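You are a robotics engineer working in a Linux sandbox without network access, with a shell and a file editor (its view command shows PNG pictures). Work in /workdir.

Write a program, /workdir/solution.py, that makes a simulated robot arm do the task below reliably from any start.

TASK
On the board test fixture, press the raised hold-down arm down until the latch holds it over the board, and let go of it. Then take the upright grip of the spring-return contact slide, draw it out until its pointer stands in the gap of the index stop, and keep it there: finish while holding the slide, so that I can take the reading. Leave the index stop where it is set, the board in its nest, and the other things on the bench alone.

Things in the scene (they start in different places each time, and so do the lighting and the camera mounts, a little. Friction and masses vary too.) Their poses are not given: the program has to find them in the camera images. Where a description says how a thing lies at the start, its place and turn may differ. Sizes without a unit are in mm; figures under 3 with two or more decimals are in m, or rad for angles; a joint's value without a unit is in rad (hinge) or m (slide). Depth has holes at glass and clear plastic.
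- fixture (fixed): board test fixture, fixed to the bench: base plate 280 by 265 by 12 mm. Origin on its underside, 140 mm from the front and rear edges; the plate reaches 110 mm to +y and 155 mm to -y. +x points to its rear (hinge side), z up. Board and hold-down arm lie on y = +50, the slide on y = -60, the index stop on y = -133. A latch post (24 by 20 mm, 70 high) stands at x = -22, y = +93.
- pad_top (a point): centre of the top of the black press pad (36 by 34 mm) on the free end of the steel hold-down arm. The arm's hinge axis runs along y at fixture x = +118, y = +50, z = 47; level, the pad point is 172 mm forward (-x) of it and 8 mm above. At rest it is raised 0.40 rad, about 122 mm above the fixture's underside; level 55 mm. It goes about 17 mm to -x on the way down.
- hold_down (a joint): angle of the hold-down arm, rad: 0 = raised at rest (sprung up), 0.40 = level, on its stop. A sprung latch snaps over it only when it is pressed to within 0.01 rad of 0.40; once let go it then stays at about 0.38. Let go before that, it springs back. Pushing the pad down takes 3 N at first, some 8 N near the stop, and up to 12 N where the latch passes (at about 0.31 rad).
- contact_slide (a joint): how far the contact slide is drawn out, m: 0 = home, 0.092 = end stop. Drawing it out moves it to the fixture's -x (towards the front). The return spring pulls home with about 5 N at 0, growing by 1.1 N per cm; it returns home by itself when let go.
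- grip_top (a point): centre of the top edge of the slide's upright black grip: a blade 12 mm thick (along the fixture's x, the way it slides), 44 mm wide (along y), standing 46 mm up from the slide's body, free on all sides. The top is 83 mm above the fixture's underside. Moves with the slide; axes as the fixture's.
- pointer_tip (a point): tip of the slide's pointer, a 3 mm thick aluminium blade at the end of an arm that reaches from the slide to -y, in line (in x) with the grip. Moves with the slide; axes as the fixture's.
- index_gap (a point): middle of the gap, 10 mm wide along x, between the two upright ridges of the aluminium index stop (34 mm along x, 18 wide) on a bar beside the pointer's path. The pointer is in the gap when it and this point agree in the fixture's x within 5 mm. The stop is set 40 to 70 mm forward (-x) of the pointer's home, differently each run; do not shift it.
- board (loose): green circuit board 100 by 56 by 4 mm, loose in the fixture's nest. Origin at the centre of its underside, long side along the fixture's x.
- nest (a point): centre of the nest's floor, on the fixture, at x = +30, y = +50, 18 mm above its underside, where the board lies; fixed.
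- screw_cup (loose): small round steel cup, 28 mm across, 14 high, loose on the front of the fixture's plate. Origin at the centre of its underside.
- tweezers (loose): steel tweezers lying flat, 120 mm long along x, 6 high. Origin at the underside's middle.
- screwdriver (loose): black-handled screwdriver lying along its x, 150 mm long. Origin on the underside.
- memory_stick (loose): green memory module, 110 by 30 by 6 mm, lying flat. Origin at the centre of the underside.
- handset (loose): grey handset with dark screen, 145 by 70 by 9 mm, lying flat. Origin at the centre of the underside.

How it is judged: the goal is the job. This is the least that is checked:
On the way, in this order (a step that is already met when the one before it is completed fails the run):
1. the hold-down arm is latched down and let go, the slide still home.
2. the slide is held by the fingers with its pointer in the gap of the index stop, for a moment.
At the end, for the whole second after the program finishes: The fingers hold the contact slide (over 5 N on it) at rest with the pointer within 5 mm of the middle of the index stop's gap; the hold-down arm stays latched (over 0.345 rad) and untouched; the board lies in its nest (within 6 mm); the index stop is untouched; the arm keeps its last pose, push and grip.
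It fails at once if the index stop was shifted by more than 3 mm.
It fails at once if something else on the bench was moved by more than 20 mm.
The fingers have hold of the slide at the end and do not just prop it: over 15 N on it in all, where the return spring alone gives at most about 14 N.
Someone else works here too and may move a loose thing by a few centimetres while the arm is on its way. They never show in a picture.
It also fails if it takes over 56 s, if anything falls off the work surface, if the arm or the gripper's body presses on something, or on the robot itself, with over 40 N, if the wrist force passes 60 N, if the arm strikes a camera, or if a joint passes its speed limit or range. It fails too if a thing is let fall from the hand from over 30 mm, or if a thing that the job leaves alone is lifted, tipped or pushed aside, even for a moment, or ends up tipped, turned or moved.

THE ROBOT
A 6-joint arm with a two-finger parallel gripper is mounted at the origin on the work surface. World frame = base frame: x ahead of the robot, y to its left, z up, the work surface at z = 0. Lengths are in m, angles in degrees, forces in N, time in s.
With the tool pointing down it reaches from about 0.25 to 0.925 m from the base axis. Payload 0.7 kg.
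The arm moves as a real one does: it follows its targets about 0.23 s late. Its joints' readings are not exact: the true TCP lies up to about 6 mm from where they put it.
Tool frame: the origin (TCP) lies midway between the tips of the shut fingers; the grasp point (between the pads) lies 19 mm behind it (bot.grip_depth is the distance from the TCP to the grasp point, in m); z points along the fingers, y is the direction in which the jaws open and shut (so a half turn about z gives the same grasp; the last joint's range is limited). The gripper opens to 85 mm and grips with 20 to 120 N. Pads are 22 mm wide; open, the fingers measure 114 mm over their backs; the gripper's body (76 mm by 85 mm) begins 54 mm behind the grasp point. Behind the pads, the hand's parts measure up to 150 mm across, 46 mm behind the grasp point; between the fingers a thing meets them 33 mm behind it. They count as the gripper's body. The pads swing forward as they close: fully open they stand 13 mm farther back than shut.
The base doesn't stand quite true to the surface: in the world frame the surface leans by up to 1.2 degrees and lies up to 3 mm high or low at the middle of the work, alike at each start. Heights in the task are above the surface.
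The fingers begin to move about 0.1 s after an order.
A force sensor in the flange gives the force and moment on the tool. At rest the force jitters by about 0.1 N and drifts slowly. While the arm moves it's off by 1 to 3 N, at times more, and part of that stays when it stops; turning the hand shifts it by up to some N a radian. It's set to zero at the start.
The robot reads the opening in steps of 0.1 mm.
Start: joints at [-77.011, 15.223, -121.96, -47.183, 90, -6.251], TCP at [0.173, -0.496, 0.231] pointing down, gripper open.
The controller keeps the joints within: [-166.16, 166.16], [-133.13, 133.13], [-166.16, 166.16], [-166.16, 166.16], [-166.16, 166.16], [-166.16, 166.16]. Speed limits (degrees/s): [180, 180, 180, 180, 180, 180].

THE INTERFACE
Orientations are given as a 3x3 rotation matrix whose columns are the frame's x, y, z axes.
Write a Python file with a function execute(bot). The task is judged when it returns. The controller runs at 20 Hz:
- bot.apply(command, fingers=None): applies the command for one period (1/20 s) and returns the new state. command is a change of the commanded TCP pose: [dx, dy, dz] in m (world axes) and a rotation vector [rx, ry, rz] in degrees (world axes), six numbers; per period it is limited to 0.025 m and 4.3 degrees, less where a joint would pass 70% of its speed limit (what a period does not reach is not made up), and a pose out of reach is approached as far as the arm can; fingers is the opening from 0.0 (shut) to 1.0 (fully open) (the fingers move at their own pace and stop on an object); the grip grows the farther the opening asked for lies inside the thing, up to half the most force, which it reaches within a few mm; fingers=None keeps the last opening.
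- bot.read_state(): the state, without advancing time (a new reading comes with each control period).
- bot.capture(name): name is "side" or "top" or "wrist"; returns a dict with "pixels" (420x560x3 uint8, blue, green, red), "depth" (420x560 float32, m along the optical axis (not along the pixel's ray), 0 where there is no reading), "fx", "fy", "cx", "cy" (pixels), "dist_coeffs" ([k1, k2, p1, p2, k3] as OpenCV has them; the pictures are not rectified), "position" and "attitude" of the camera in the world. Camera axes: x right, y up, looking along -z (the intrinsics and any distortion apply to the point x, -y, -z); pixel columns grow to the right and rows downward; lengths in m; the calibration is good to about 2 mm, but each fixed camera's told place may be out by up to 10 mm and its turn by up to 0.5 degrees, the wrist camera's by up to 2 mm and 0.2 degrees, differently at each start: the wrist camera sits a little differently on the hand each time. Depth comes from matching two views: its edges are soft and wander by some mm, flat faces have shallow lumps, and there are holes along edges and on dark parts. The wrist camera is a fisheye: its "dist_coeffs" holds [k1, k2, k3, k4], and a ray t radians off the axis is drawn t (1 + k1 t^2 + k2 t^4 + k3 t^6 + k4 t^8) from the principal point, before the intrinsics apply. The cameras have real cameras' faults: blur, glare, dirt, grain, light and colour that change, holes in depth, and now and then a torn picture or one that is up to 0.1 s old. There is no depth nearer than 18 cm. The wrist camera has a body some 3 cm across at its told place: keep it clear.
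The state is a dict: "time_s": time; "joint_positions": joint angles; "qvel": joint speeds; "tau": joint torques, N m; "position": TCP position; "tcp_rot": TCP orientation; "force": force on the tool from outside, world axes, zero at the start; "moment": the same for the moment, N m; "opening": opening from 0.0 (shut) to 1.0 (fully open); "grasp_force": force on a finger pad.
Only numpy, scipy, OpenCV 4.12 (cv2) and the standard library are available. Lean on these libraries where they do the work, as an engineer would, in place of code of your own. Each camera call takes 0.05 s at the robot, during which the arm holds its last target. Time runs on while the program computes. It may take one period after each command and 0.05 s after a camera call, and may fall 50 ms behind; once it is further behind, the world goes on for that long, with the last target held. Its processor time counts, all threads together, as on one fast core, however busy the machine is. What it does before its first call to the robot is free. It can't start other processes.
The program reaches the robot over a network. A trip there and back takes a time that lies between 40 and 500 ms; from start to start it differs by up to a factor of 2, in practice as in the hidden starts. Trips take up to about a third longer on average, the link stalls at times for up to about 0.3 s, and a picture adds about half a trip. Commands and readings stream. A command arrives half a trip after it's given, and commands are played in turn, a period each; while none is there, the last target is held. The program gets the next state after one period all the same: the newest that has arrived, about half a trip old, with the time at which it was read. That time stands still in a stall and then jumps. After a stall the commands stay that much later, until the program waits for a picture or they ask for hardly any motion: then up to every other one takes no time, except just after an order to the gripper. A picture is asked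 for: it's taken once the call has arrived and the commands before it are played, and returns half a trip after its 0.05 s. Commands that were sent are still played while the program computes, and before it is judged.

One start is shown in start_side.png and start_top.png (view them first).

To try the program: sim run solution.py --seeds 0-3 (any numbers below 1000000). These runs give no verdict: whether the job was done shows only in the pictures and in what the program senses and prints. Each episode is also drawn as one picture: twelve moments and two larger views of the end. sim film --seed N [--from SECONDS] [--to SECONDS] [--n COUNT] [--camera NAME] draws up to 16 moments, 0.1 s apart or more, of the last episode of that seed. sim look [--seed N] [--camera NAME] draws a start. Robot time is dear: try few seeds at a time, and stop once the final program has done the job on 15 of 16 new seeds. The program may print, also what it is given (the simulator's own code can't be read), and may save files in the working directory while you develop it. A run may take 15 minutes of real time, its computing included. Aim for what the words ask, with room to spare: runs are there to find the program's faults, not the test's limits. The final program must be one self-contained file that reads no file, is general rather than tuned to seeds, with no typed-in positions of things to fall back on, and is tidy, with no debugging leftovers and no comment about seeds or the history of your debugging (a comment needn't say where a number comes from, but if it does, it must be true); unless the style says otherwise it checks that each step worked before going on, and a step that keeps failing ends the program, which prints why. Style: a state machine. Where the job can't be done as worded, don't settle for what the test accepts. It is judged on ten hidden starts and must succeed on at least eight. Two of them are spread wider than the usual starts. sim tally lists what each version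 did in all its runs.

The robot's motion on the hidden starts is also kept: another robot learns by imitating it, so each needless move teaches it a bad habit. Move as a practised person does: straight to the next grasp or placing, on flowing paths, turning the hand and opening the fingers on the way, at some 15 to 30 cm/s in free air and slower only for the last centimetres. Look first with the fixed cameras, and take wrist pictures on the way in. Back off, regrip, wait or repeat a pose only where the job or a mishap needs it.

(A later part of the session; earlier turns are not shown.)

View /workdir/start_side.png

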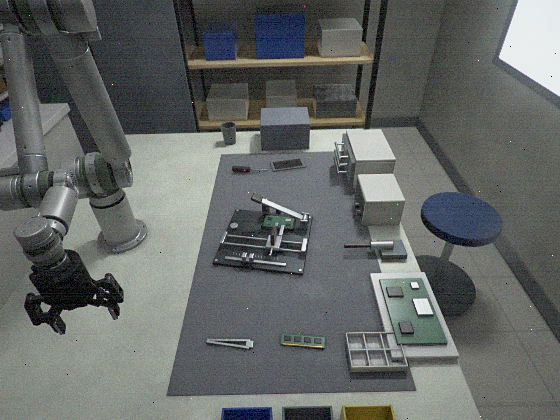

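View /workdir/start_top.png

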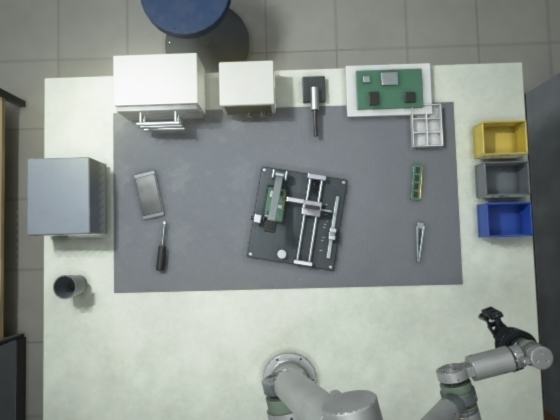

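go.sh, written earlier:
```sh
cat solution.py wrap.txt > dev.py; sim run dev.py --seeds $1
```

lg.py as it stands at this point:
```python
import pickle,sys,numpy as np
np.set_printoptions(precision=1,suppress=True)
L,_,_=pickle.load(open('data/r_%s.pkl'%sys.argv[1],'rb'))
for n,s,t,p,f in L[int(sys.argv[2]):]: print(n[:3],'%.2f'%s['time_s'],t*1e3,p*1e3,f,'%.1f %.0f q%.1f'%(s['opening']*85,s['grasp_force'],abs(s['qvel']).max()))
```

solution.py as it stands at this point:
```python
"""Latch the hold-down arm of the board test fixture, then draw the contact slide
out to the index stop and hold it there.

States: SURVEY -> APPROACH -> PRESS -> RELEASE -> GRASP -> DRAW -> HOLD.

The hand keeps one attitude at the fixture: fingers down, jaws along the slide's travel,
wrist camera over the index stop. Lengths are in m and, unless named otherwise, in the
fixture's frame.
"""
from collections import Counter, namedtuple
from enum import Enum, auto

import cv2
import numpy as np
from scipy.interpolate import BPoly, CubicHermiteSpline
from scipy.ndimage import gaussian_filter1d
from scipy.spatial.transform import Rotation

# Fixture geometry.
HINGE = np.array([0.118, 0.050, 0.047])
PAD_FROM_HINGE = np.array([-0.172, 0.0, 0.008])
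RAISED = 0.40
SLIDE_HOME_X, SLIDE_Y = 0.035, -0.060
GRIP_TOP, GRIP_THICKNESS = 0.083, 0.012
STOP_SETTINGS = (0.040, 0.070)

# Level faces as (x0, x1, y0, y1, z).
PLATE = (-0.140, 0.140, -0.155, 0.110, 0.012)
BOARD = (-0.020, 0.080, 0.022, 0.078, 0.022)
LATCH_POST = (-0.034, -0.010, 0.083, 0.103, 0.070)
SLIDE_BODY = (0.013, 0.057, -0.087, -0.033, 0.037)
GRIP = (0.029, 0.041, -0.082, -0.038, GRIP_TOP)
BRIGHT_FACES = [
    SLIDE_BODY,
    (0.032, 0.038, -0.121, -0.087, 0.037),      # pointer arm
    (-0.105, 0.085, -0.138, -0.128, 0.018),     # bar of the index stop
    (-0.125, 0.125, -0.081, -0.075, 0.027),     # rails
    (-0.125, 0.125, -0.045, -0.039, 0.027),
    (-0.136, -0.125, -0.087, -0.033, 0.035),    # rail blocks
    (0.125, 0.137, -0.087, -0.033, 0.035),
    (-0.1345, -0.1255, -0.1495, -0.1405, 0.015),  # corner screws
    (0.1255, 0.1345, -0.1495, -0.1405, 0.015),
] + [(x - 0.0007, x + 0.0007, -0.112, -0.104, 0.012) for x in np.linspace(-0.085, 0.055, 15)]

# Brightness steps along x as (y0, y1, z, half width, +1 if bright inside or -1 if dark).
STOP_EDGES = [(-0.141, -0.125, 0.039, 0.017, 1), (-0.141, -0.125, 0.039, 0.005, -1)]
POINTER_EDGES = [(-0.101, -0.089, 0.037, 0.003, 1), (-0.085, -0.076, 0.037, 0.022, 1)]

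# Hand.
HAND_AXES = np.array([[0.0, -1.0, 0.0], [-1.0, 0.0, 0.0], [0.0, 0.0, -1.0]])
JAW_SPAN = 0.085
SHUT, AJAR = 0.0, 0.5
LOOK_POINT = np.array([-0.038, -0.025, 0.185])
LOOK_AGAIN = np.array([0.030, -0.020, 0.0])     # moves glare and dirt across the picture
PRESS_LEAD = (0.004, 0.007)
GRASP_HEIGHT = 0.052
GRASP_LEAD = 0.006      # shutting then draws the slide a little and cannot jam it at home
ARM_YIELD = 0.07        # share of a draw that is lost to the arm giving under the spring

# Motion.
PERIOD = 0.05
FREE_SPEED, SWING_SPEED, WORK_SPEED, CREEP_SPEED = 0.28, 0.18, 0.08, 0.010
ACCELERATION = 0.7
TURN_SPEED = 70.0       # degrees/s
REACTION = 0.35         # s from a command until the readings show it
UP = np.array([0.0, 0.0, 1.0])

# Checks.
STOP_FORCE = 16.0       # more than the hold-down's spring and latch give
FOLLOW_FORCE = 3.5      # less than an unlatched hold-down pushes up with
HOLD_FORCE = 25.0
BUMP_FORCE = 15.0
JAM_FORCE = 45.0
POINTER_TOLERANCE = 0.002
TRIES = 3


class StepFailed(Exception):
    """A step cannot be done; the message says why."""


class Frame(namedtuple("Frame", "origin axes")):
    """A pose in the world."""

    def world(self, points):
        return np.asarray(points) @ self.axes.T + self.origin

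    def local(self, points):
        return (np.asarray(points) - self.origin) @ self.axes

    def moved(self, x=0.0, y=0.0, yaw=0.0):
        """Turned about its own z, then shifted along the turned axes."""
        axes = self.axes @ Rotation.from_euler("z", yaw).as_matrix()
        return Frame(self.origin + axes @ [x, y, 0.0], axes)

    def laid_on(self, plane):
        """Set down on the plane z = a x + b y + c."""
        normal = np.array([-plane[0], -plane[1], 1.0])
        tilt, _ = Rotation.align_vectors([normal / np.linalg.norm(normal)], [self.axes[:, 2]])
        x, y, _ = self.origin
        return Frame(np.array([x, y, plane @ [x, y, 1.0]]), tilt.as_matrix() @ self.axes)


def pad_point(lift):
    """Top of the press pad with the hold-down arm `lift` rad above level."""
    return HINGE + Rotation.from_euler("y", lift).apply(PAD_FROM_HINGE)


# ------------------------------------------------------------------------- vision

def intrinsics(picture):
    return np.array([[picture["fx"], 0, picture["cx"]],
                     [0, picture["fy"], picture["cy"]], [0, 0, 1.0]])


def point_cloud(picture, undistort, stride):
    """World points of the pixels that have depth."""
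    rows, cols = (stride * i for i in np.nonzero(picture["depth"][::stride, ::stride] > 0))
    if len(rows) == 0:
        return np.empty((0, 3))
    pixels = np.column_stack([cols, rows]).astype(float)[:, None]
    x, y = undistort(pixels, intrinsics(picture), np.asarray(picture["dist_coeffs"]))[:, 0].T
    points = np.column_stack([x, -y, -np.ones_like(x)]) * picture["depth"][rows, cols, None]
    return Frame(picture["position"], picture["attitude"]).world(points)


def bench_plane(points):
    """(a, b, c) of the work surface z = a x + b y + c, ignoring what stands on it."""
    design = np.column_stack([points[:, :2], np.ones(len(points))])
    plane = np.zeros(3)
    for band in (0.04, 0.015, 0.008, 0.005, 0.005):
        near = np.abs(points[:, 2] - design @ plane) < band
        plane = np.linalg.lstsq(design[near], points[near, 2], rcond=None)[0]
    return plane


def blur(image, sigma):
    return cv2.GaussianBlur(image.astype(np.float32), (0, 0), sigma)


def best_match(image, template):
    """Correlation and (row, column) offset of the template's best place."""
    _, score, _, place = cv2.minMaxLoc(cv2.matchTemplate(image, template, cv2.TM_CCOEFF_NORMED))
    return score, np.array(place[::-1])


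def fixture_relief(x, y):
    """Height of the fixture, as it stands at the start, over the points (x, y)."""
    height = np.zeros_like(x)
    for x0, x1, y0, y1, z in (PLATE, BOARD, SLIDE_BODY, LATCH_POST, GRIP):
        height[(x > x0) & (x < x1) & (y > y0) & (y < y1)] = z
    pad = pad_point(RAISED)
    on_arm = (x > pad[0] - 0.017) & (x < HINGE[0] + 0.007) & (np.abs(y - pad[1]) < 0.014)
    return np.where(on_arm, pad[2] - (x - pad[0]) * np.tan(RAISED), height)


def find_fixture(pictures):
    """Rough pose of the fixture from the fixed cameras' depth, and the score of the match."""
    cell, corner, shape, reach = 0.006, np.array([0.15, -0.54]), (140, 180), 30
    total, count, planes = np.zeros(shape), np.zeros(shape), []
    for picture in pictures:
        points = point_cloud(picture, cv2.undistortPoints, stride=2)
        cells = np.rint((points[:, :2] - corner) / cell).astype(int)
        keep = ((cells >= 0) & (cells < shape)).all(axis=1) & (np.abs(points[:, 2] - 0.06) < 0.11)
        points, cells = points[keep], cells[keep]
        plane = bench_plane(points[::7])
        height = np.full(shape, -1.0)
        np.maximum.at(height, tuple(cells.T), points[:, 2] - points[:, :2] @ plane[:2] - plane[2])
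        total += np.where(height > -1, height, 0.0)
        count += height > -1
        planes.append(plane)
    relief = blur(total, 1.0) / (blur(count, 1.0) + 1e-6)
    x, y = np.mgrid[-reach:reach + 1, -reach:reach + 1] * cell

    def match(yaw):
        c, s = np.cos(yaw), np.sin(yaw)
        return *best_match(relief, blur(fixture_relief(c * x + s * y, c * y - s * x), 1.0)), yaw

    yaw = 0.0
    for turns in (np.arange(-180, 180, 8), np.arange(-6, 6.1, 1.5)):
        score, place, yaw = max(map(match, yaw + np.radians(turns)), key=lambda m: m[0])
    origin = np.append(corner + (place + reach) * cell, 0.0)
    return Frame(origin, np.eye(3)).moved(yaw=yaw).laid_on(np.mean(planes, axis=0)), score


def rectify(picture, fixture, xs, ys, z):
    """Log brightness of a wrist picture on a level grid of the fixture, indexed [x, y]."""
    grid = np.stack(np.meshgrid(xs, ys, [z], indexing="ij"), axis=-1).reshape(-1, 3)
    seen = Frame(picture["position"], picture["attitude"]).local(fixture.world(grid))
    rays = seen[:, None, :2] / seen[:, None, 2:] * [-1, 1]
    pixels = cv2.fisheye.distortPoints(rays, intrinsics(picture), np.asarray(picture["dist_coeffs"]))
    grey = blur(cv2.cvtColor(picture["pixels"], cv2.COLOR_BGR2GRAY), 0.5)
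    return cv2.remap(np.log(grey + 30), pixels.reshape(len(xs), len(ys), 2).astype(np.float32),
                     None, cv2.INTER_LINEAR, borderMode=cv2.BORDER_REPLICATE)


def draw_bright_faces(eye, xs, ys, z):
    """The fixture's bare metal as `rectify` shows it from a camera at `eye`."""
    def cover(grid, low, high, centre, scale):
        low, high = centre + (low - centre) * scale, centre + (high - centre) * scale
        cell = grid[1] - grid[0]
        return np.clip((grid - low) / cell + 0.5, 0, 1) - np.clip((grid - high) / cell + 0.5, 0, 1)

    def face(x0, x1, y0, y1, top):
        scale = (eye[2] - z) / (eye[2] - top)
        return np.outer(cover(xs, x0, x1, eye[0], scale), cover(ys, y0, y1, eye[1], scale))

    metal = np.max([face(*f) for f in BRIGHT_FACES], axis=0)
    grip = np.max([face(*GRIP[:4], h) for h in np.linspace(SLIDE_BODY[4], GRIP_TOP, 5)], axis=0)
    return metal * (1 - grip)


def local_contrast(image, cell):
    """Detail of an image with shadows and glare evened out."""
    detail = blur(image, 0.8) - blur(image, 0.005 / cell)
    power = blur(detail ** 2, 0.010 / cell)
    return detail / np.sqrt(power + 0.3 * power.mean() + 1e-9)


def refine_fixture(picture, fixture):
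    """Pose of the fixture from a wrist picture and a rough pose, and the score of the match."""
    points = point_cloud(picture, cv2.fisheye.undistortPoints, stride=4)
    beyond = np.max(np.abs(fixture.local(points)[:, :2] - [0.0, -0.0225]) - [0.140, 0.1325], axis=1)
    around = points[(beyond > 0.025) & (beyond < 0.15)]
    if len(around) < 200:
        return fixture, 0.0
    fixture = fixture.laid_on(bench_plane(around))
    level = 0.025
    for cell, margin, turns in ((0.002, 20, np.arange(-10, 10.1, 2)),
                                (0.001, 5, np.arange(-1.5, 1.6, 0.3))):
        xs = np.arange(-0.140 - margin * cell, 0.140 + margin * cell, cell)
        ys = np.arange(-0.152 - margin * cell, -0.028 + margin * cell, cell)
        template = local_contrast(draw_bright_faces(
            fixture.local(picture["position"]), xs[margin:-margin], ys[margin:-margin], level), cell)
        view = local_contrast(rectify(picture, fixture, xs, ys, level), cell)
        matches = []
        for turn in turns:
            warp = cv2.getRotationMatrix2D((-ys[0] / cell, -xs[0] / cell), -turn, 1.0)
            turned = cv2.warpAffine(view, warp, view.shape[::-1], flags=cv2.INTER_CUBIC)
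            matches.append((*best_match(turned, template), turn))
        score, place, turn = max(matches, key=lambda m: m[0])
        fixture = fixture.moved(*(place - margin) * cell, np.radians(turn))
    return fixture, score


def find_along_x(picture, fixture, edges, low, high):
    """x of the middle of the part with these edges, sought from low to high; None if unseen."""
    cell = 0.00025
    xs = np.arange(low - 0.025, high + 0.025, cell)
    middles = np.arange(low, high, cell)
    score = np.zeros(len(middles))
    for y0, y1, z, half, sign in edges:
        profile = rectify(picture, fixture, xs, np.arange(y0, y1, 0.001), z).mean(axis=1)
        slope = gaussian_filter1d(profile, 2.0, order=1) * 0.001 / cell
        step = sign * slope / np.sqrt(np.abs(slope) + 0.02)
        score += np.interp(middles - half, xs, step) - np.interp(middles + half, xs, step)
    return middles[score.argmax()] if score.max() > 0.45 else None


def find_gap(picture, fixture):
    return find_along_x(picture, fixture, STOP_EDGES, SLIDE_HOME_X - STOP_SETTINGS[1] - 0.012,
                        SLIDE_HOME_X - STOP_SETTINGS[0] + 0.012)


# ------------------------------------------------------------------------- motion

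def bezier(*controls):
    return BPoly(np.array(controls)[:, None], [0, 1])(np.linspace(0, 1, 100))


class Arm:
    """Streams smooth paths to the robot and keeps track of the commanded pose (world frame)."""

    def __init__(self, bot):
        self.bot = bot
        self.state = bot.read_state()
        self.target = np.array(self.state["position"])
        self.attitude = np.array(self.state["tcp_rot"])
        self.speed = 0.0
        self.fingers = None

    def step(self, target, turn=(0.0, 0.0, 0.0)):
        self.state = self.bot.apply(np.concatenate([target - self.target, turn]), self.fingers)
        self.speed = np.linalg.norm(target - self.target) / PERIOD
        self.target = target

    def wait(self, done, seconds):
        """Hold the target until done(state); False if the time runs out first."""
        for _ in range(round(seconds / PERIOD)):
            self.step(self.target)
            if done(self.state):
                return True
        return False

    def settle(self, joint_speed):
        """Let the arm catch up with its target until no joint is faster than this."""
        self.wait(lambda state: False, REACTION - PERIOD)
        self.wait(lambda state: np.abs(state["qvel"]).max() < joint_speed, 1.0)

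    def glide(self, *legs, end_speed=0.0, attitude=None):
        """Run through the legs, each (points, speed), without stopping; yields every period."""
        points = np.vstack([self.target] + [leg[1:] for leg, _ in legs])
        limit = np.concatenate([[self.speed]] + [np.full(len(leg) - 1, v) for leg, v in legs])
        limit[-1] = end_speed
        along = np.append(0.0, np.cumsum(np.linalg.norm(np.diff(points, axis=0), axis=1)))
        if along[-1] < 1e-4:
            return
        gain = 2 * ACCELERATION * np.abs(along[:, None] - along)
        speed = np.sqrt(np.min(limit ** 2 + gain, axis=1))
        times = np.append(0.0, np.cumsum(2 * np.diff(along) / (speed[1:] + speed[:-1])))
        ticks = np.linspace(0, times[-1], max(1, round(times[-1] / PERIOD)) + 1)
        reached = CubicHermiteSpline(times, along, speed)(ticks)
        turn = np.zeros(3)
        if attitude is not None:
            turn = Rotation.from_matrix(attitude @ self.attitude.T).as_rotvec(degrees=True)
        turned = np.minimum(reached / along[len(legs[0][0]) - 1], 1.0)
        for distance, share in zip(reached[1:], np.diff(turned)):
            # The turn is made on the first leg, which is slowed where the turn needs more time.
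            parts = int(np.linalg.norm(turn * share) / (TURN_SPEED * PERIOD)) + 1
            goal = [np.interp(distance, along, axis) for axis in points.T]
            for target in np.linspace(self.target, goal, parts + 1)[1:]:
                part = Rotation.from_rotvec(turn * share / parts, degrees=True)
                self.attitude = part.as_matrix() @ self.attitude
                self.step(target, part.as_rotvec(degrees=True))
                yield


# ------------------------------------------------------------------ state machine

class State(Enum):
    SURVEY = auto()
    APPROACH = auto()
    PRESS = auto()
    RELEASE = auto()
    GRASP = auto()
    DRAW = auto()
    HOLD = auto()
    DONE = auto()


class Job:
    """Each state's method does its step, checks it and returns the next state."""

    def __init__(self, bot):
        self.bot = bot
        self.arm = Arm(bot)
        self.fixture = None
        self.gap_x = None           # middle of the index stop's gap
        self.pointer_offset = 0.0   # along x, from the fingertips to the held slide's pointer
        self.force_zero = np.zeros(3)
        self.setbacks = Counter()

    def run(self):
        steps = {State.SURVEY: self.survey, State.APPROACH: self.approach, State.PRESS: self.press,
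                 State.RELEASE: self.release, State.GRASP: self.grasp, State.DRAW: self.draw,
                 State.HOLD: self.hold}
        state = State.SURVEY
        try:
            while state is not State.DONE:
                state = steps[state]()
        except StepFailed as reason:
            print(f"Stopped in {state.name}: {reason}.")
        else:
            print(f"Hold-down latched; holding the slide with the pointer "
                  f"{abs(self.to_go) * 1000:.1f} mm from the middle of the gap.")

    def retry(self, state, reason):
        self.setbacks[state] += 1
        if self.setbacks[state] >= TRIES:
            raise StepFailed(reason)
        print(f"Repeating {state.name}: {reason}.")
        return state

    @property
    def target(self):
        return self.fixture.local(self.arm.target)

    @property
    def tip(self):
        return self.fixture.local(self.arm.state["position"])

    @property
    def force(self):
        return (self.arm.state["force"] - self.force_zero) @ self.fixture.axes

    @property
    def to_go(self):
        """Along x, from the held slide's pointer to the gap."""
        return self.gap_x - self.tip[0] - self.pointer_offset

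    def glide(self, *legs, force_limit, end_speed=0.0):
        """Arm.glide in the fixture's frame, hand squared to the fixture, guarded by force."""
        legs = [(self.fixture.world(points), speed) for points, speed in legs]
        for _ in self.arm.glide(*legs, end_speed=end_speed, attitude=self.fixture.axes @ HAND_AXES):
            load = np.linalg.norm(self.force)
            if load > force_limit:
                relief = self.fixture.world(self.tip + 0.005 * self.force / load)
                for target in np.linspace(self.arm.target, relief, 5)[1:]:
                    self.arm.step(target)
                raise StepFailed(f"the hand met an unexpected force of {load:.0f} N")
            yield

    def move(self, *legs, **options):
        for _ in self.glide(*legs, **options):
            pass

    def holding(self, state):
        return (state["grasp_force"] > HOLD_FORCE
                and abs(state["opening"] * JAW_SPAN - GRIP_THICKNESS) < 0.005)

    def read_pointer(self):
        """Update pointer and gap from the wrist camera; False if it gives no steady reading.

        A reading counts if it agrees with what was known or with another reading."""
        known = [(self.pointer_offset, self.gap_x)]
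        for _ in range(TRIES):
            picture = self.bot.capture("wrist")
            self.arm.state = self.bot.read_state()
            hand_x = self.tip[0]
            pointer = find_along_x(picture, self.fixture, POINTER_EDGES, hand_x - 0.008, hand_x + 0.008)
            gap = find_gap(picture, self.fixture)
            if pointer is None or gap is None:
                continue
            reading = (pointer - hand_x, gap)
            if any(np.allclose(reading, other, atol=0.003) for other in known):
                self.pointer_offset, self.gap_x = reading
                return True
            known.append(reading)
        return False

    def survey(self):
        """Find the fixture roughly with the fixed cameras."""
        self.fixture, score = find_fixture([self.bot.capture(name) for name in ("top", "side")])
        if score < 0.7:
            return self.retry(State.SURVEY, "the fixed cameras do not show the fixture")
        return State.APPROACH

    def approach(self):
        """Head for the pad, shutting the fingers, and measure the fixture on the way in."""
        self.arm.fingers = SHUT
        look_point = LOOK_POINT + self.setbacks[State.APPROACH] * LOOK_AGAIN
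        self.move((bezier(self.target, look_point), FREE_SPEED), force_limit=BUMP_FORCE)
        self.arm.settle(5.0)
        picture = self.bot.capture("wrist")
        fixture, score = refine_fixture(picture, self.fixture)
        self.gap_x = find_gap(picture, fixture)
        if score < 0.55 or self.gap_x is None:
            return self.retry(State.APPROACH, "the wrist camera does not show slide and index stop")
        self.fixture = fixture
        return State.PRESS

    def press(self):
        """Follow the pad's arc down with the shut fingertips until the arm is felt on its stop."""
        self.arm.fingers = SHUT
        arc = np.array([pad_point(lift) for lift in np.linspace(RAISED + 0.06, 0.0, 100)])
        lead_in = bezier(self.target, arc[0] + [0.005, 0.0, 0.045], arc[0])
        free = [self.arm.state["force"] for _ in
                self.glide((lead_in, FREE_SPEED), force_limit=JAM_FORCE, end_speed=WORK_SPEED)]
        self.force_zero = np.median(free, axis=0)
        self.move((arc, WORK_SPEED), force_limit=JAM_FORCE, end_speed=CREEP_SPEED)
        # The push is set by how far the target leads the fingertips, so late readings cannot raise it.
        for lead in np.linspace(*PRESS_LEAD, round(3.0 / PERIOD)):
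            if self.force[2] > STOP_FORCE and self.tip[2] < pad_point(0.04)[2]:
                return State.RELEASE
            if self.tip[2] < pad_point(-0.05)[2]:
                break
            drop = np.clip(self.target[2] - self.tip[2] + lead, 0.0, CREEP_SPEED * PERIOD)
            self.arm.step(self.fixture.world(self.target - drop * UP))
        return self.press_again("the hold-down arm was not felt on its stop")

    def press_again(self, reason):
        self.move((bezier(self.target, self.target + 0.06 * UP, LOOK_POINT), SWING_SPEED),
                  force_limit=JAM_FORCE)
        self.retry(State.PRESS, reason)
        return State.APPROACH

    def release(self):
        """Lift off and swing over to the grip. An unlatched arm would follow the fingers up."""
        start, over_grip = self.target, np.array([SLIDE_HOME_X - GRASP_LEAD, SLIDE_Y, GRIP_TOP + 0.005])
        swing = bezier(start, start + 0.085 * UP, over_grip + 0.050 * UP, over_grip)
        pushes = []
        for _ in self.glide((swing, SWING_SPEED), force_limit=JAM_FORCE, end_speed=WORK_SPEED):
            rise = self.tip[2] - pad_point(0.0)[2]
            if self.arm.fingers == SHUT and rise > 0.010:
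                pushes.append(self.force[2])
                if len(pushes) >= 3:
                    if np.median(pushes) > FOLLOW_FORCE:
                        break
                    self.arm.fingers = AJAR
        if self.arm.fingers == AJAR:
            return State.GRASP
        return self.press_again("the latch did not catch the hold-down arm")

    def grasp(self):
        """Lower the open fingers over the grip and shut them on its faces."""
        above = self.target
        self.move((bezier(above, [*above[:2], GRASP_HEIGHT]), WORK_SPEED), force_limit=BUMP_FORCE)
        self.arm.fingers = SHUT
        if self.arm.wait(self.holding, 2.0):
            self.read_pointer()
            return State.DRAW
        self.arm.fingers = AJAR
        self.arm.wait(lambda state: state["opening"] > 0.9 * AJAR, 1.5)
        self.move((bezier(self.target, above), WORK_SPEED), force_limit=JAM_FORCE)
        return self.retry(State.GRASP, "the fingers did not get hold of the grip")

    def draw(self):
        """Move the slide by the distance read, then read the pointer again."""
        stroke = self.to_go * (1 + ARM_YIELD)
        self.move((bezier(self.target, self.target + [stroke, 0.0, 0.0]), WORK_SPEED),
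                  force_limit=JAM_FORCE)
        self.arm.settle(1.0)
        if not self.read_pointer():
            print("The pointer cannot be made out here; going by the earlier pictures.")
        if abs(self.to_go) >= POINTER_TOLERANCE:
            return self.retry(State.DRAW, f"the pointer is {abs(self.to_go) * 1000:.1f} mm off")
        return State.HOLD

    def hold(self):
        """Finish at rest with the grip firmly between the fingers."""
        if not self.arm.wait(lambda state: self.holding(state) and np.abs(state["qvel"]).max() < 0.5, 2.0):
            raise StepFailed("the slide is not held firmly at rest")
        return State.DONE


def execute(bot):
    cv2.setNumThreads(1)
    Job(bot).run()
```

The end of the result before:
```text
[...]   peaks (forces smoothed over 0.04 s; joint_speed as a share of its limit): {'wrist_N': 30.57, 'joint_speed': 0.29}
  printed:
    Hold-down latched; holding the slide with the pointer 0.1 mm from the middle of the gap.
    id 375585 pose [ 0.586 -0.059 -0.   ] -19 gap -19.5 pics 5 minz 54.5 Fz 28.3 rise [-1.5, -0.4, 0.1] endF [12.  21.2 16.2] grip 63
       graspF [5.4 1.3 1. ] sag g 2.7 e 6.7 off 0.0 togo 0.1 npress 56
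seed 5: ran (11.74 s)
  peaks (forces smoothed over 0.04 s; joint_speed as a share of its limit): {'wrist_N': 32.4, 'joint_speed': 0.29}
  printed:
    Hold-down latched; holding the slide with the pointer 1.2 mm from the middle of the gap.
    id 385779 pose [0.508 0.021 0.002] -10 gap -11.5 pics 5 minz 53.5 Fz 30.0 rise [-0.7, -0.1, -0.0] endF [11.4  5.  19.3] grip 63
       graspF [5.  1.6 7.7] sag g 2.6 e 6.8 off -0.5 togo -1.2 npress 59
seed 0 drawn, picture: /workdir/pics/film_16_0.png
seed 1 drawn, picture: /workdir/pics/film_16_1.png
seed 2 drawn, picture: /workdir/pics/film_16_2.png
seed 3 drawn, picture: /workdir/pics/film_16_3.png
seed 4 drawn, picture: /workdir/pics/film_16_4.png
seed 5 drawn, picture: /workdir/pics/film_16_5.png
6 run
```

```bash
cd /workdir; python3 - <<'E'
s=open('solution.py').read()
def rep(a,b):
    global s
    assert s.count(a)==1,a
    s=s.replace(a,b)
def block(a,b,new):
    global s
    i=s.index(a);j=s.index(b,i);s=s[:i]+new+s[j:]
rep("(0.004, 0.007)","(0.004, 0.0065)")
rep("BUMP_FORCE = 15.0","BUMP_FORCE = 20.0")
rep("STOP_FORCE = 16.0","STOP_FORCE = 15.0")
block("ARM_YIELD =","\n# Motion","ARM_GIVE = 0.0045       # how far the arm gives as it takes up the return spring's pull\nEASE = 8e-6             # m per period and N with which the hand yields to side load\n")
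rep("        self.fingers = None\n","        self.fingers = None\n        self.force_zero = np.zeros(3)\n        self.ease = np.zeros((3, 3))    # force to drift per period, on top of the target\n\n    @property\n    def force(self):\n        return self.state[\"force\"] - self.force_zero\n")
rep("        self.state = self.bot.apply(np.concatenate([target - self.target, turn]), self.fingers)","        shift = target - self.target + self.ease @ self.force\n        self.state = self.bot.apply(np.concatenate([shift, turn]), self.fingers)")
rep("        self.force_zero = np.zeros(3)\n        self.setbacks","        self.setbacks")
rep('(self.arm.state["force"] - self.force_zero) @','self.arm.force @')
rep("self.force_zero = np.median","self.arm.force_zero = np.median")
block("        pushes = []","    def grasp",'''        pushes = []

        def felt_enough(_state):
            if len(pushes) < 3 and self.tip[2] > pad_point(0.06)[2]:
                pushes.append(self.force[2])
            return len(pushes) == 3

        for _ in self.glide((swing, SWING_SPEED), force_limit=JAM_FORCE, end_speed=WORK_SPEED):
            if self.target[1] < SLIDE_Y / 2 and self.arm.fingers == SHUT:
                if not self.arm.wait(felt_enough, 2.0):
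                    raise StepFailed("the hand does not rise from the pad")
            if felt_enough(self.arm.state):
                if np.median(pushes) > FOLLOW_FORCE:
                    return self.press_again("the latch did not catch the hold-down arm")
                self.arm.fingers = AJAR
        return State.GRASP

''')
rep("        stroke = self.to_go * (1 + ARM_YIELD)\n","        across = self.fixture.axes[:, 1:]\n        self.arm.ease = EASE * across @ across.T\n        stroke = self.to_go - (0.0 if self.setbacks[State.DRAW] else ARM_GIVE)\n")
rep("        self.arm.settle(1.0)\n","        self.arm.settle(1.0)\n        self.arm.ease = np.zeros((3, 3))\n")
open('solution.py','w').write(s)
w=open('wrap.txt').read().replace("j.force_zero","j.arm.force_zero").replace("    finally:\n","    finally:\n        b.name='end';b.capture('side')\n")
open('wrap.txt','w').write(w)
f=s.replace("np.linspace(RAISED + 0.06, 0.0, 100)","np.linspace(RAISED + 0.06, 0.0 if self.setbacks[State.PRESS] else 0.03, 100)").replace("        # The push is set","        if not self.setbacks[State.PRESS]:\n            self.arm.settle(2);return State.RELEASE\n        # The push is set").replace("if self.arm.wait(self.holding, 2.0):","if self.arm.wait(self.holding, 2.0) and self.setbacks[State.GRASP]:")
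open('fault.py','w').write(f+w)
E
sim run fault.py --seeds 0-1; python3 lg.py 396232 85 | awk 'NR<75'
```

```text
seed 0: ran (17.15 s)
  peaks (forces smoothed over 0.04 s; joint_speed as a share of its limit): {'wrist_N': 34.71, 'joint_speed': 0.3}
  printed:
    Repeating PRESS: the latch did not catch the hold-down arm.
    Repeating GRASP: the fingers did not get hold of the grip.
    Hold-down latched; holding the slide with the pointer 1.6 mm from the middle of the gap.
    id 396232 pose [ 0.573 -0.081  0.002] -22 gap -4.7 pics 7 minz 51.5 Fz 31.2 rise [5.9, 6.3, 6.5] endF [10.9  8.9  7. ] grip 62
       graspF [ 5.8 -0.5  3.2] sag g 2.3 e 5.1 off -0.5 togo 1.6 npress 97
seed 1: ran (19.92 s)
  peaks (forces smoothed over 0.04 s; joint_speed as a share of its limit): {'wrist_N': 31.03, 'joint_speed': 0.21}
  printed:
    Repeating PRESS: the latch did not catch the hold-down arm.
    Repeating GRASP: the fingers did not get hold of the grip.
    Repeating DRAW: the pointer is 2.2 mm off.
    Repeating DRAW: the pointer is 2.6 mm off.
    Hold-down latched; holding the slide with the pointer 1.4 mm from the middle of the gap.
    id 373714 pose [0.566 0.084 0.003] 22 gap -20.7 pics 9 minz 53.2 Fz 28.8 rise [5.4, 7.5, 6.6] endF [10.4  5.1  5.6] grip 62
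       graspF [5.2 4.5 2.1] sag g 1.3 e 0.5 off 1.8 togo 1.4 npress 101
seed 0 drawn, picture: /workdir/pics/film_18_0.png
seed 1 drawn, picture: /workdir/pics/film_18_1.png
2 run
pre 4.85 [-53.7  50.   60.2] [-48.8  50.9  83.5] [2.4 5.1 6. ] -0.0 3 q15.2
pre 4.90 [-53.7  50.   60.2] [-49.6  50.9  79.5] [2.  5.5 6.7] -0.0 3 q15.0
pre 4.95 [-53.7  50.   60.2] [-50.1  50.9  75.7] [-0.9  4.7 11. ] -0.0 5 q14.8
pre 5.00 [-53.7  50.   60.2] [-50.8  50.9  72. ] [-0.4  4.5 11.3] -0.0 6 q13.1
pre 5.05 [-53.7  50.   60.2] [-51.2  50.9  68.8] [-0.8  4.5 13.5] -0.0 7 q10.6
pre 5.10 [-53.7  50.   60.2] [-51.6  50.9  66.4] [-0.   4.6 10.2] -0.0 5 q6.4
pre 5.15 [-53.7  50.   60.2] [-51.8  50.8  64.6] [0.9 4.7 8.5] -0.0 4 q4.6
pre 5.21 [-53.7  50.   60.2] [-52.   50.8  63.3] [1.5 4.9 8.8] -0.0 4 q3.1
pre 5.26 [-53.7  50.   60.2] [-52.   50.8  62.7] [1.6 4.9 9.1] -0.0 4 q2.0
pre 5.30 [-53.7  50.   60.2] [-52.1  50.8  62.4] [1.6 5.3 8.8] -0.0 4 q1.3
rel 5.35 [-53.7  50.   61. ] [-52.1  50.9  62.1] [1.4 5.4 9.3] -0.0 4 q0.8
rel 5.41 [-53.6  49.9  63.5] [-52.1  50.8  62. ] [1.3 5.3 8.9] -0.0 4 q0.5
rel 5.46 [-53.4  49.7  67.8] [-52.1  50.9  61.9] [1.4 4.8 8.9] -0.0 4 q0.2
rel 5.51 [-52.9  49.   73.7] [-52.1  50.9  61.9] [1.5 5.1 8.9] -0.0 4 q0.1
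rel 5.55 [-51.8  47.5  81. ] [-52.1  50.9  61.9] [1.6 5.1 9.1] -0.0 4 q0.0
rel 5.60 [-49.7  44.7  89.2] [-52.1  50.9  61.9] [1.5 4.9 8.8] -0.0 4 q0.2
rel 5.65 [-46.9  41.   96.7] [-52.4  50.7  62.1] [5.5 4.9 6.3] -0.0 3 q6.8
rel 5.70 [-43.4  36.4 103.4] [-53.2  50.2  63.5] [6.4 2.9 5.4] -0.0 3 q12.7
rel 5.75 [-39.4  31.  109.2] [-54.2  49.8  66.5] [7.4 2.2 5.9] -0.0 4 q16.2
rel 5.80 [-34.9  25.1 113.9] [-53.9  49.6  71.6] [7.7 4.4 6.3] -0.0 4 q19.8
rel 5.84 [-30.1  18.7 117.8] [-53.1  49.2  76.6] [4.9 8.  6.5] -0.0 4 q24.4
rel 5.90 [-30.2  18.4 127.2] [-52.1  46.9  83.4] [1.2 5.9 5.9] -0.0 3 q26.5
rel 5.96 [-30.4  17.5 136.4] [-50.   43.   90.2] [-0.3  6.4  5.5] -0.0 3 q24.8
rel 5.99 [-30.7  15.7 145.6] [-48.1  40.3  94. ] [-0.6  6.8  5.3] -0.0 3 q24.0
rel 6.05 [-31.2  12.9 154.5] [-44.2  35.  100.4] [-0.3  4.9  4.6] -0.0 2 q24.0
rel 6.10 [-31.9   8.8 162.9] [-41.2  30.8 106.2] [0.8 5.  3.5] -0.0 2 q25.7
rel 6.15 [-32.9   3.3 170.4] [-39.   27.4 112.8] [2.1 4.  2.6] -0.0 2 q27.2
rel 6.20 [-34.1  -3.5 176.5] [-37.5  24.4 120.2] [2.  0.5 1.6] -0.0 1 q28.7
rel 6.25 [-35.4 -10.8 180.7] [-37.3  21.3 127.6] [-0.4  0.6 -0.5] -0.0 0 q30.0
rel 6.30 [-36.5 -16.9 183.1] [-37.5  18.3 135.4] [-0.4  0.4 -0.5] 0.0 0 q27.2
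rel 6.35 [-37.3 -21.4 184.3] [-37.4  14.8 143.6] [0.  1.  0.3] 0.0 0 q25.2
rel 6.40 [-37.8 -24.1 184.8] [-37.6  10.5 151.5] [ 0.   1.1 -0.4] 0.0 0 q22.1
rel 6.45 [-38. -25. 185.] [-38.1   5.4 158.5] [-0.2  1.4 -0.1] 0.0 0 q19.2
app 6.50 [-38. -25. 185.] [-38.4  -0.1 164.7] [-0.7  0.6 -0.4] 0.0 0 q16.4
app 6.55 [-38. -25. 185.] [-38.3  -5.8 170.1] [-0.6  0.1 -0.2] 0.0 0 q14.0
app 6.60 [-38. -25. 185.] [-37.8 -11.1 174.8] [0.1 0.1 0.1] 0.0 0 q11.0
app 6.64 [-38. -25. 185.] [-37.4 -14.8 178. ] [0.2 0.6 0.3] 0.0 0 q8.7
app 6.70 [-38. -25. 185.] [-37.  -18.7 181.1] [0.7 1.1 0.2] 0.0 0 q5.9
app 6.74 [-38. -25. 185.] [-36.8 -20.6 182.6] [-0.2  0.7  0.1] 0.0 0 q4.2
app 6.80 [-38. -25. 185.] [-36.6 -22.4 184. ] [-0.4  0.7 -0.1] 0.0 0 q2.6
pre 7.03 [-37.9 -23.9 184.9] [-37.5 -24.6 185.1] [ 0.2  0.7 -0.3] 0.0 0 q0.5
pre 7.08 [-37.5 -21.2 184.5] [-37.6 -24.8 185.2] [-0.1  1.  -0.2] 0.0 0 q0.4
pre 7.12 [-36.9 -16.7 183.8] [-37.7 -24.9 185.3] [-0.2  0.9 -0.1] 0.0 0 q0.3
pre 7.17 [-36.  -10.4 182.7] [-37.7 -24.9 185.3] [-0.3  1.2 -0.3] 0.0 0 q0.1
pre 7.22 [-35.   -2.3 181. ] [-37.7 -24.9 185.3] [-0.2  1.1 -0.2] 0.0 0 q0.0
pre 7.28 [-33.8   7.4 178.2] [-37.7 -24.9 185.3] [ 0.   1.1 -0.4] 0.0 0 q3.9
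pre 7.33 [-32.6  18.5 174. ] [-37.8 -24.3 185.3] [ 0.5  0.2 -0.2] 0.0 0 q5.9
pre 7.38 [-31.5  30.3 167.3] [-38.3 -21.9 185.2] [ 0.1  0.1 -0. ] 0.0 0 q8.2
pre 7.42 [-31.   39.6 159.1] [-38.1 -18.4 184.8] [-0.7 -0.6  0.2] 0.0 0 q10.6
pre 7.48 [-31.   45.5 150.4] [-36.9 -10.  183.2] [0.  0.2 0.5] 0.0 0 q15.4
pre 7.52 [-31.5  48.6 142.3] [-36.1  -4.7 181.7] [ 0.1 -0.   0.3] 0.0 0 q17.5
pre 7.58 [-32.1  49.8 135.5] [-34.2   6.1 177.9] [ 0.5  0.7 -0.1] 0.0 0 q19.6
pre 7.63 [-32.6  50.  130.5] [-32.9  17.2 172.3] [-0.1  0.7  0.4] 0.0 0 q19.0
pre 7.67 [-34.5  50.  127. ] [-32.4  24.6 167.1] [-0.5  0.2  0.5] 0.0 0 q20.2
pre 7.72 [-36.2  50.  123.5] [-32.2  32.  160.1] [-0.6  0.7 -0.3] 0.0 0 q20.6
pre 7.78 [-38.  50. 120.] [-31.9  37.9 153.2] [-0.3  0.9 -0. ] 0.0 0 q20.5
pre 7.83 [-39.6  50.  116.4] [-30.8  42.8 146.3] [0.2 0.8 0.4] 0.0 0 q19.9
pre 7.88 [-41.1  50.  112.8] [-30.4  45.2 142. ] [0.5 1.  0.6] 0.0 0 q18.9
pre 7.93 [-42.6  50.  109.1] [-31.2  47.2 136.2] [0.2 1.  0.3] 0.0 0 q17.5
pre 7.97 [-44.   50.  105.4] [-32.3  48.1 132.3] [ 0.1 -0.2  0.2] 0.0 0 q17.2
pre 8.03 [-45.3  50.  101.7] [-33.8  48.8 128. ] [0.3 0.3 0.1] 0.0 0 q17.4
pre 8.07 [-46.5  50.   98. ] [-35.6  49.1 123.8] [0.3 0.9 0.2] 0.0 0 q16.7
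pre 8.12 [-47.6  50.   94.2] [-37.2  49.3 119.9] [-1.6 -1.1  5. ] 0.0 2 q17.1
pre 8.18 [-48.6  50.   90.4] [-38.8  49.4 116.1] [-1.8 -1.4  5. ] 0.0 2 q15.9
pre 8.22 [-49.6  50.   86.6] [-40.4  49.4 112.2] [-1.5 -1.6  5.7] 0.0 2 q15.9
pre 8.28 [-50.4  50.   82.7] [-41.9  49.4 108.2] [-1.  -1.5  5.5] 0.0 2 q15.8
pre 8.32 [-51.2  50.   78.9] [-43.4  49.4 104.3] [-0.5 -2.8  6.2] 0.0 2 q15.6
pre 8.38 [-51.9  50.   75. ] [-44.7  49.5 100.4] [-1.1 -2.4  5.6] 0.0 2 q15.3
pre 8.43 [-52.5  50.   71.1] [-45.9  49.5  96.5] [-1.3 -2.2  6.5] 0.0 3 q15.1
pre 8.47 [-53.   50.   67.2] [-47.   49.5  92.7] [-1.5 -2.3  6.8] 0.0 3 q15.0
pre 8.53 [-53.4  50.   63.3] [-47.9  49.5  88.9] [-2.1 -1.9  6.6] 0.0 3 q14.8
pre 8.58 [-53.7  50.   59.4] [-49.   49.5  84.4] [-2.1 -2.   6.7] 0.0 3 q14.6
pre 8.62 [-53.9  50.   56.3] [-49.7  49.5  81.2] [-2.1 -2.9  7. ] 0.0 3 q14.7
pre 8.68 [-54.  50.  55.] [-50.4  49.5  77.4] [-3.7 -3.9 11.3] 0.0 5 q15.3
```

```bash
cd /workdir; python3 - <<'E'
s=open('solution.py').read()
def rep(a,b):
    global s
    assert s.count(a)==1,a
    s=s.replace(a,b)
rep("ARM_GIVE = 0.0045","ARM_GIVE = 0.0026")
rep("FOLLOW_FORCE = 3.5","FOLLOW_FORCE = 3.0")
rep("        stroke = self.to_go - (0.0 if self.setbacks[State.DRAW] else ARM_GIVE)\n","        stroke = CORRECTION_GAIN * self.to_go if self.setbacks[State.DRAW] else self.to_go - ARM_GIVE\n")
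rep("EASE = ","CORRECTION_GAIN = 0.7\nEASE = ")
open('solution.py','w').write(s)
E
cat > v5.py <<'E'
import pickle,sys,numpy as np,cv2,re
import solution as S
from scipy.ndimage import gaussian_filter1d
def sc(picture,fixture,edges,low,high):
    cell=.00025;xs=np.arange(low-.025,high+.025,cell);m=np.arange(low,high,cell);score=0
    for y0,y1,z,half,sign in edges:
        sl=gaussian_filter1d(S.rectify(picture,fixture,xs,np.arange(y0,y1,.001),z).mean(1),2.,order=1)*4
        st=sign*sl/np.sqrt(abs(sl)+.02);score=score+np.interp(m-half,xs,st)-np.interp(m+half,xs,st)
    b=m[score.argmax()];return '%5.1f(%.2f/%.2f)'%(b*1e3,score.max(),score[abs(m-b)>.0025].max())
T=[]
for k in re.findall(r'id (\d+)',open(sys.argv[1]).read()):
    L,P,F=pickle.load(open('data/r_%s.pkl'%k,'rb'));F=S.Frame(*F)
    g=lambda n:[p for p in P if p[1]==n]
    C,s0=S.find_fixture([P[0][2],P[1][2]]);a=g('approach')[0]
    x=L[-1][3][0]
    print(k,'%.2f %.2f'%(s0,S.refine_fixture(a[2],S.Frame(*a[3]))[1]),(F.local(C.origin)*1e3).round(),*[sc(g(n)[-1][2],F,S.STOP_EDGES,-.047,.007) for n in('approach','grasp','draw')],'|',sc(g('draw')[-1][2],F,S.POINTER_EDGES,x-.008,x+.008))
    c=g('end')[0][2];q=(F.world([.02,.03,.05])-c['position'])@c['attitude'];u,v=int(c['cx']-c['fx']*q[0]/q[2]),int(c['cy']+c['fy']*q[1]/q[2])
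    T.append(np.hstack([g('draw')[-1][2]['pixels'][70:310,170:370],cv2.resize(c['pixels'][v-40:v+40,u-48:u+48],None,fx=3,fy=3,interpolation=cv2.INTER_CUBIC)]))
while len(T)%4:T.append(T[0]*0)
cv2.imwrite('o.png',np.vstack([np.hstack(T[i:i+4]) for i in range(0,len(T),4)]))
E
sh go.sh 10-17 | tee a.txt | grep -v drawn; python3 v5.py a.txt
```

View /workdir/o.png

```text
seed 10: ran (12.82 s)
  peaks (forces smoothed over 0.04 s; joint_speed as a share of its limit): {'wrist_N': 30.09, 'joint_speed': 0.31}
  printed:
    Repeating DRAW: the pointer is 3.0 mm off.
    Repeating DRAW: the pointer is 3.1 mm off.
    Hold-down latched; holding the slide with the pointer 1.0 mm from the middle of the gap.
    id 412861 pose [ 0.511 -0.135 -0.001] -16 gap -15.2 pics 8 minz 54.6 Fz 27.1 rise [-1.2, -1.0, -0.7] endF [9.9 7.5 4.7] grip 62
       graspF [4.6 3.5 4.8] sag g 2.7 e 0.8 off 1.3 togo 1.0 npress 59
seed 11: ran (13.84 s)
  peaks (forces smoothed over 0.04 s; joint_speed as a share of its limit): {'wrist_N': 27.62, 'joint_speed': 0.32}
  printed:
    Repeating DRAW: the pointer is 3.2 mm off.
    Repeating DRAW: the pointer is 3.0 mm off.
    Hold-down latched; holding the slide with the pointer 0.1 mm from the middle of the gap.
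    id 380527 pose [ 0.51  -0.076 -0.   ] -22 gap -19.5 pics 8 minz 54.3 Fz 25.9 rise [-1.1, -0.2, -0.3] endF [11.8  6.4  2.1] grip 61
       graspF [7.3 0.5 0. ] sag g 2.5 e 1.5 off -0.2 togo -0.1 npress 61
seed 12: ran (12.69 s)
  peaks (forces smoothed over 0.04 s; joint_speed as a share of its limit): {'wrist_N': 27.08, 'joint_speed': 0.3}
  printed:
    Hold-down latched; holding the slide with the pointer 0.8 mm from the middle of the gap.
    id 393295 pose [0.517 0.047 0.005] -15 gap -21.7 pics 6 minz 51.5 Fz 26.6 rise [-0.5, 1.2, 0.4] endF [12.5  9.2  2.7] grip 61
       graspF [5.5 0.8 4.6] sag g 2.2 e 5.2 off 0.5 togo 0.8 npress 62
seed 13: ran (12.38 s)
  peaks (forces smoothed over 0.04 s; joint_speed as a share of its limit): {'wrist_N': 29.01, 'joint_speed': 0.28}
  printed:
    Hold-down latched; holding the slide with the pointer 0.9 mm from the middle of the gap.
    id 409984 pose [0.565 0.05  0.003] -11 gap -29.2 pics 6 minz 53.1 Fz 27.7 rise [-0.2, -0.6, -0.7] endF [13.4  9.9  2.4] grip 61
       graspF [4.8 0.4 6. ] sag g 2.6 e 5.4 off -0.2 togo 0.9 npress 54
seed 14: ran (11.82 s)
  peaks (forces smoothed over 0.04 s; joint_speed as a share of its limit): {'wrist_N': 29.96, 'joint_speed': 0.21}
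  printed:
    Hold-down latched; holding the slide with the pointer 0.9 mm from the middle of the gap.
    id 406360 pose [0.545 0.041 0.003] 18 gap -7.2 pics 6 minz 52.9 Fz 28.1 rise [-0.6, -0.3, -0.8] endF [10.7  1.9  5.5] grip 61
       graspF [4.9 6.2 6.2] sag g 2.2 e 5.5 off -0.2 togo 0.9 npress 57
seed 15: ran (12.57 s)
  peaks (forces smoothed over 0.04 s; joint_speed as a share of its limit): {'wrist_N': 28.53, 'joint_speed': 0.32}
  printed:
    Hold-down latched; holding the slide with the pointer 1.3 mm from the middle of the gap.
    id 385375 pose [0.495 0.008 0.004] -21 gap -30.2 pics 6 minz 51.0 Fz 26.4 rise [-0.3, -0.3, -0.2] endF [13.4  8.5  1.2] grip 61
       graspF [4.8 0.9 3.2] sag g 1.7 e 4.7 off 2.3 togo 1.3 npress 61
seed 16: ran (12.16 s)
  peaks (forces smoothed over 0.04 s; joint_speed as a share of its limit): {'wrist_N': 33.07, 'joint_speed': 0.29}
  printed:
    Hold-down latched; holding the slide with the pointer 1.6 mm from the middle of the gap.
    id 383752 pose [0.477 0.107 0.004] -7 gap -25.0 pics 6 minz 52.8 Fz 29.9 rise [-0.4, -0.3, -0.7] endF [12.7  9.6  2. ] grip 61
       graspF [5.4 1.3 3.9] sag g 1.8 e 4.9 off 0.8 togo 1.6 npress 56
seed 17: ran (13.22 s, 0.05 s of it while the program computed)
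  peaks (forces smoothed over 0.04 s; joint_speed as a share of its limit): {'wrist_N': 26.66, 'joint_speed': 0.27}
  printed:
    Repeating DRAW: the pointer is 3.4 mm off.
    Repeating DRAW: the pointer is 3.1 mm off.
    Hold-down latched; holding the slide with the pointer 0.5 mm from the middle of the gap.
    id 411535 pose [ 0.532 -0.027  0.002] -6 gap -22.7 pics 8 minz 53.1 Fz 24.1 rise [-1.5, -0.6, -1.0] endF [10.7  7.3  3.8] grip 62
       graspF [4.7 3.2 4.5] sag g 2.6 e 1.1 off 0.5 togo 0.5 npress 57
8 run
412861 0.94 0.80 [-2.  2.  6.] -15.0(2.08/1.08) -15.7(1.85/1.23) -15.2(2.13/1.31) | -16.2(3.01/0.11)
380527 0.94 0.79 [ 3. -7. 11.] -20.2(2.21/1.20) -20.0(1.82/1.30) -19.5(2.20/1.35) | -19.4(2.24/0.19)
393295 0.94 0.77 [3. 8. 1.] -21.2(1.94/1.04) -21.2(1.30/0.75) -21.7(1.78/1.09) | -22.5(2.43/0.21)
409984 0.93 0.80 [10.  6.  5.] -29.2(1.82/0.81) -28.5(1.06/0.80) -29.2(1.97/0.88) | -30.2(1.41/0.38)
406360 0.94 0.78 [3. 6. 2.]  -6.7(1.73/1.08)  -7.0(1.91/0.97)  -7.2(1.95/1.24) |  -7.9(2.21/0.15)
385375 0.94 0.76 [1. 5. 4.] -30.2(2.22/0.93) -30.2(1.95/1.03) -30.2(2.07/0.95) | -31.6(1.68/0.37)
383752 0.93 0.80 [  4. -11.   4.] -25.5(1.80/0.96) -25.5(1.59/0.88) -25.0(1.99/1.12) | -26.6(2.25/0.18)
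411535 0.92 0.80 [-4.  3.  6.] -23.2(2.27/1.17) -23.5(1.77/1.13) -22.7(2.17/1.31) | -23.2(2.46/0.45)
Traceback (most recent call last):
  File "<stdin>", line 9, in <module>
  File "<stdin>", line 4, in rep
AssertionError: EASE =
```

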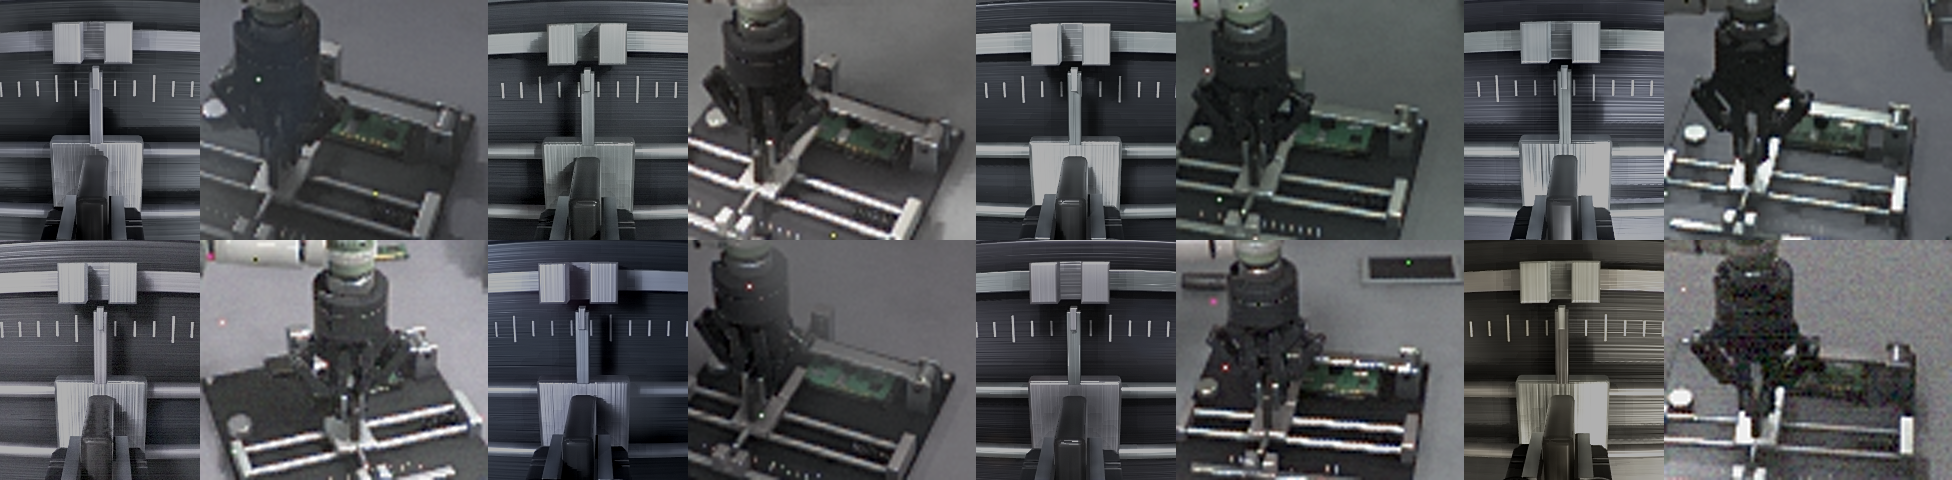

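```bash
cd /workdir; for k in 412861 380527 411535 393295; do echo $k; python3 lg.py $k 0 | grep -E '^(gra|dra|hol)' | awk '{if($2-t>0.15&&NR>1){print p; print}; p=$0;t=$2}'; done; grep -n "ARM_GIVE\|FOLLOW_FORCE =" solution.py
```

```text
412861
gra 8.18 [ 29. -60.  52.] [ 31.7 -60.6  54.8] [4.6 3.5 4.8] 11.0 62 q0.3
dra 8.45 [ 28.2 -60.   52. ] [ 31.9 -60.6  54.8] [4.9 4.2 4.9] 11.0 62 q0.2
dra 9.71 [-24.4 -60.   52.1] [-19.2 -60.   54.6] [11.5  2.5  6.7] 11.0 62 q0.7
dra 9.95 [-23.7 -60.   52. ] [-19.9 -59.9  54.6] [11.4  1.7  4.6] 11.0 62 q0.1
dra 10.40 [-21.4 -60.   52.1] [-19.8 -59.9  54.6] [10.3  3.   9.5] 11.0 63 q0.8
dra 10.62 [-20.7 -60.   52.1] [-19.6 -60.   54.6] [11.3  3.6  6.3] 11.0 62 q0.3
dra 11.07 [-18.3 -59.9  52. ] [-17.8 -60.   54.6] [9.8 7.1 4.4] 11.0 62 q0.7
hol 11.30 [-18.3 -60.   52. ] [-17.5 -60.   54.6] [9.9 7.5 4.7] 11.0 62 q0.1
380527
gra 8.61 [ 29. -60.  52.] [ 31.5 -60.1  55. ] [7.3 0.5 0. ] 11.0 60 q2.5
dra 8.93 [ 28.1 -60.   52.1] [ 31.9 -60.1  55. ] [4.6 0.9 6.7] 11.0 61 q0.1
dra 10.23 [-26.8 -59.9  52.1] [-21.4 -59.8  54.6] [12.8  6.6  6. ] 11.0 61 q0.7
dra 10.56 [-26.1 -59.9  52. ] [-22.2 -59.8  54.6] [12.7  7.1  1.7] 11.0 61 q0.1
dra 11.06 [-23.7 -59.9  52.1] [-22.1 -59.8  54.5] [11.5  6.7  6.4] 11.0 62 q0.9
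dra 11.38 [-23.  -59.9  52.1] [-21.7 -59.8  54.5] [11.5  6.8  6.8] 11.0 62 q0.1
dra 11.87 [-20.7 -59.9  52. ] [-19.5 -59.8  54.6] [10.5  6.3  4.9] 11.0 61 q0.8
hol 12.20 [-20.7 -60.   52. ] [-19.2 -59.8  54.6] [11.8  6.4  2.1] 11.0 61 q0.2
411535
gra 8.41 [ 29. -60.  52.] [ 31.6 -60.5  54.8] [4.7 3.2 4.5] 11.0 61 q0.3
dra 8.74 [ 28.1 -60.   52. ] [ 31.8 -60.5  54.8] [4.7 4.2 4.8] 11.0 62 q0.1
dra 10.04 [-31.3 -60.   52. ] [-26.  -60.   54.4] [12.   2.1  5.1] 11.0 62 q0.8
dra 10.29 [-30.5 -60.   52. ] [-26.7 -60.   54.4] [12.4  1.3  3.2] 11.0 61 q0.1
dra 10.74 [-27.9 -60.   52.1] [-26.5 -60.   54.4] [11.4  2.8  7.1] 11.0 62 q0.9
dra 10.98 [-27.2 -60.   52.1] [-26.1 -60.   54.4] [11.2  4.5  7.1] 11.0 62 q0.1
dra 11.43 [-24.8 -59.9  52. ] [-24.1 -60.1  54.5] [11.   6.8  3.4] 11.0 62 q1.0
hol 11.68 [-24.8 -60.   52. ] [-23.7 -60.1  54.5] [10.7  7.3  3.8] 11.0 62 q0.1
393295
gra 9.15 [ 29. -60.  52.] [ 31.2 -60.1  54.6] [5.5 0.8 4.6] 10.9 61 q0.4
dra 9.46 [ 28.2 -60.   52.1] [ 31.5 -60.1  54.6] [5.1 0.2 7. ] 10.9 62 q0.1
dra 10.77 [-28.2 -59.9  52.1] [-22.1 -59.6  54.5] [12.2 11.4  6. ] 10.9 62 q1.0
hol 11.09 [-28.2 -60.   52. ] [-23.  -59.6  54.5] [12.5  9.2  2.7] 10.9 61 q0.1
58:ARM_GIVE = 0.0045       # how far the arm gives as it takes up the return spring's pull
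71:FOLLOW_FORCE = 3.5      # less than an unlatched hold-down pushes up with
522:        stroke = self.to_go - (0.0 if self.setbacks[State.DRAW] else ARM_GIVE)
```

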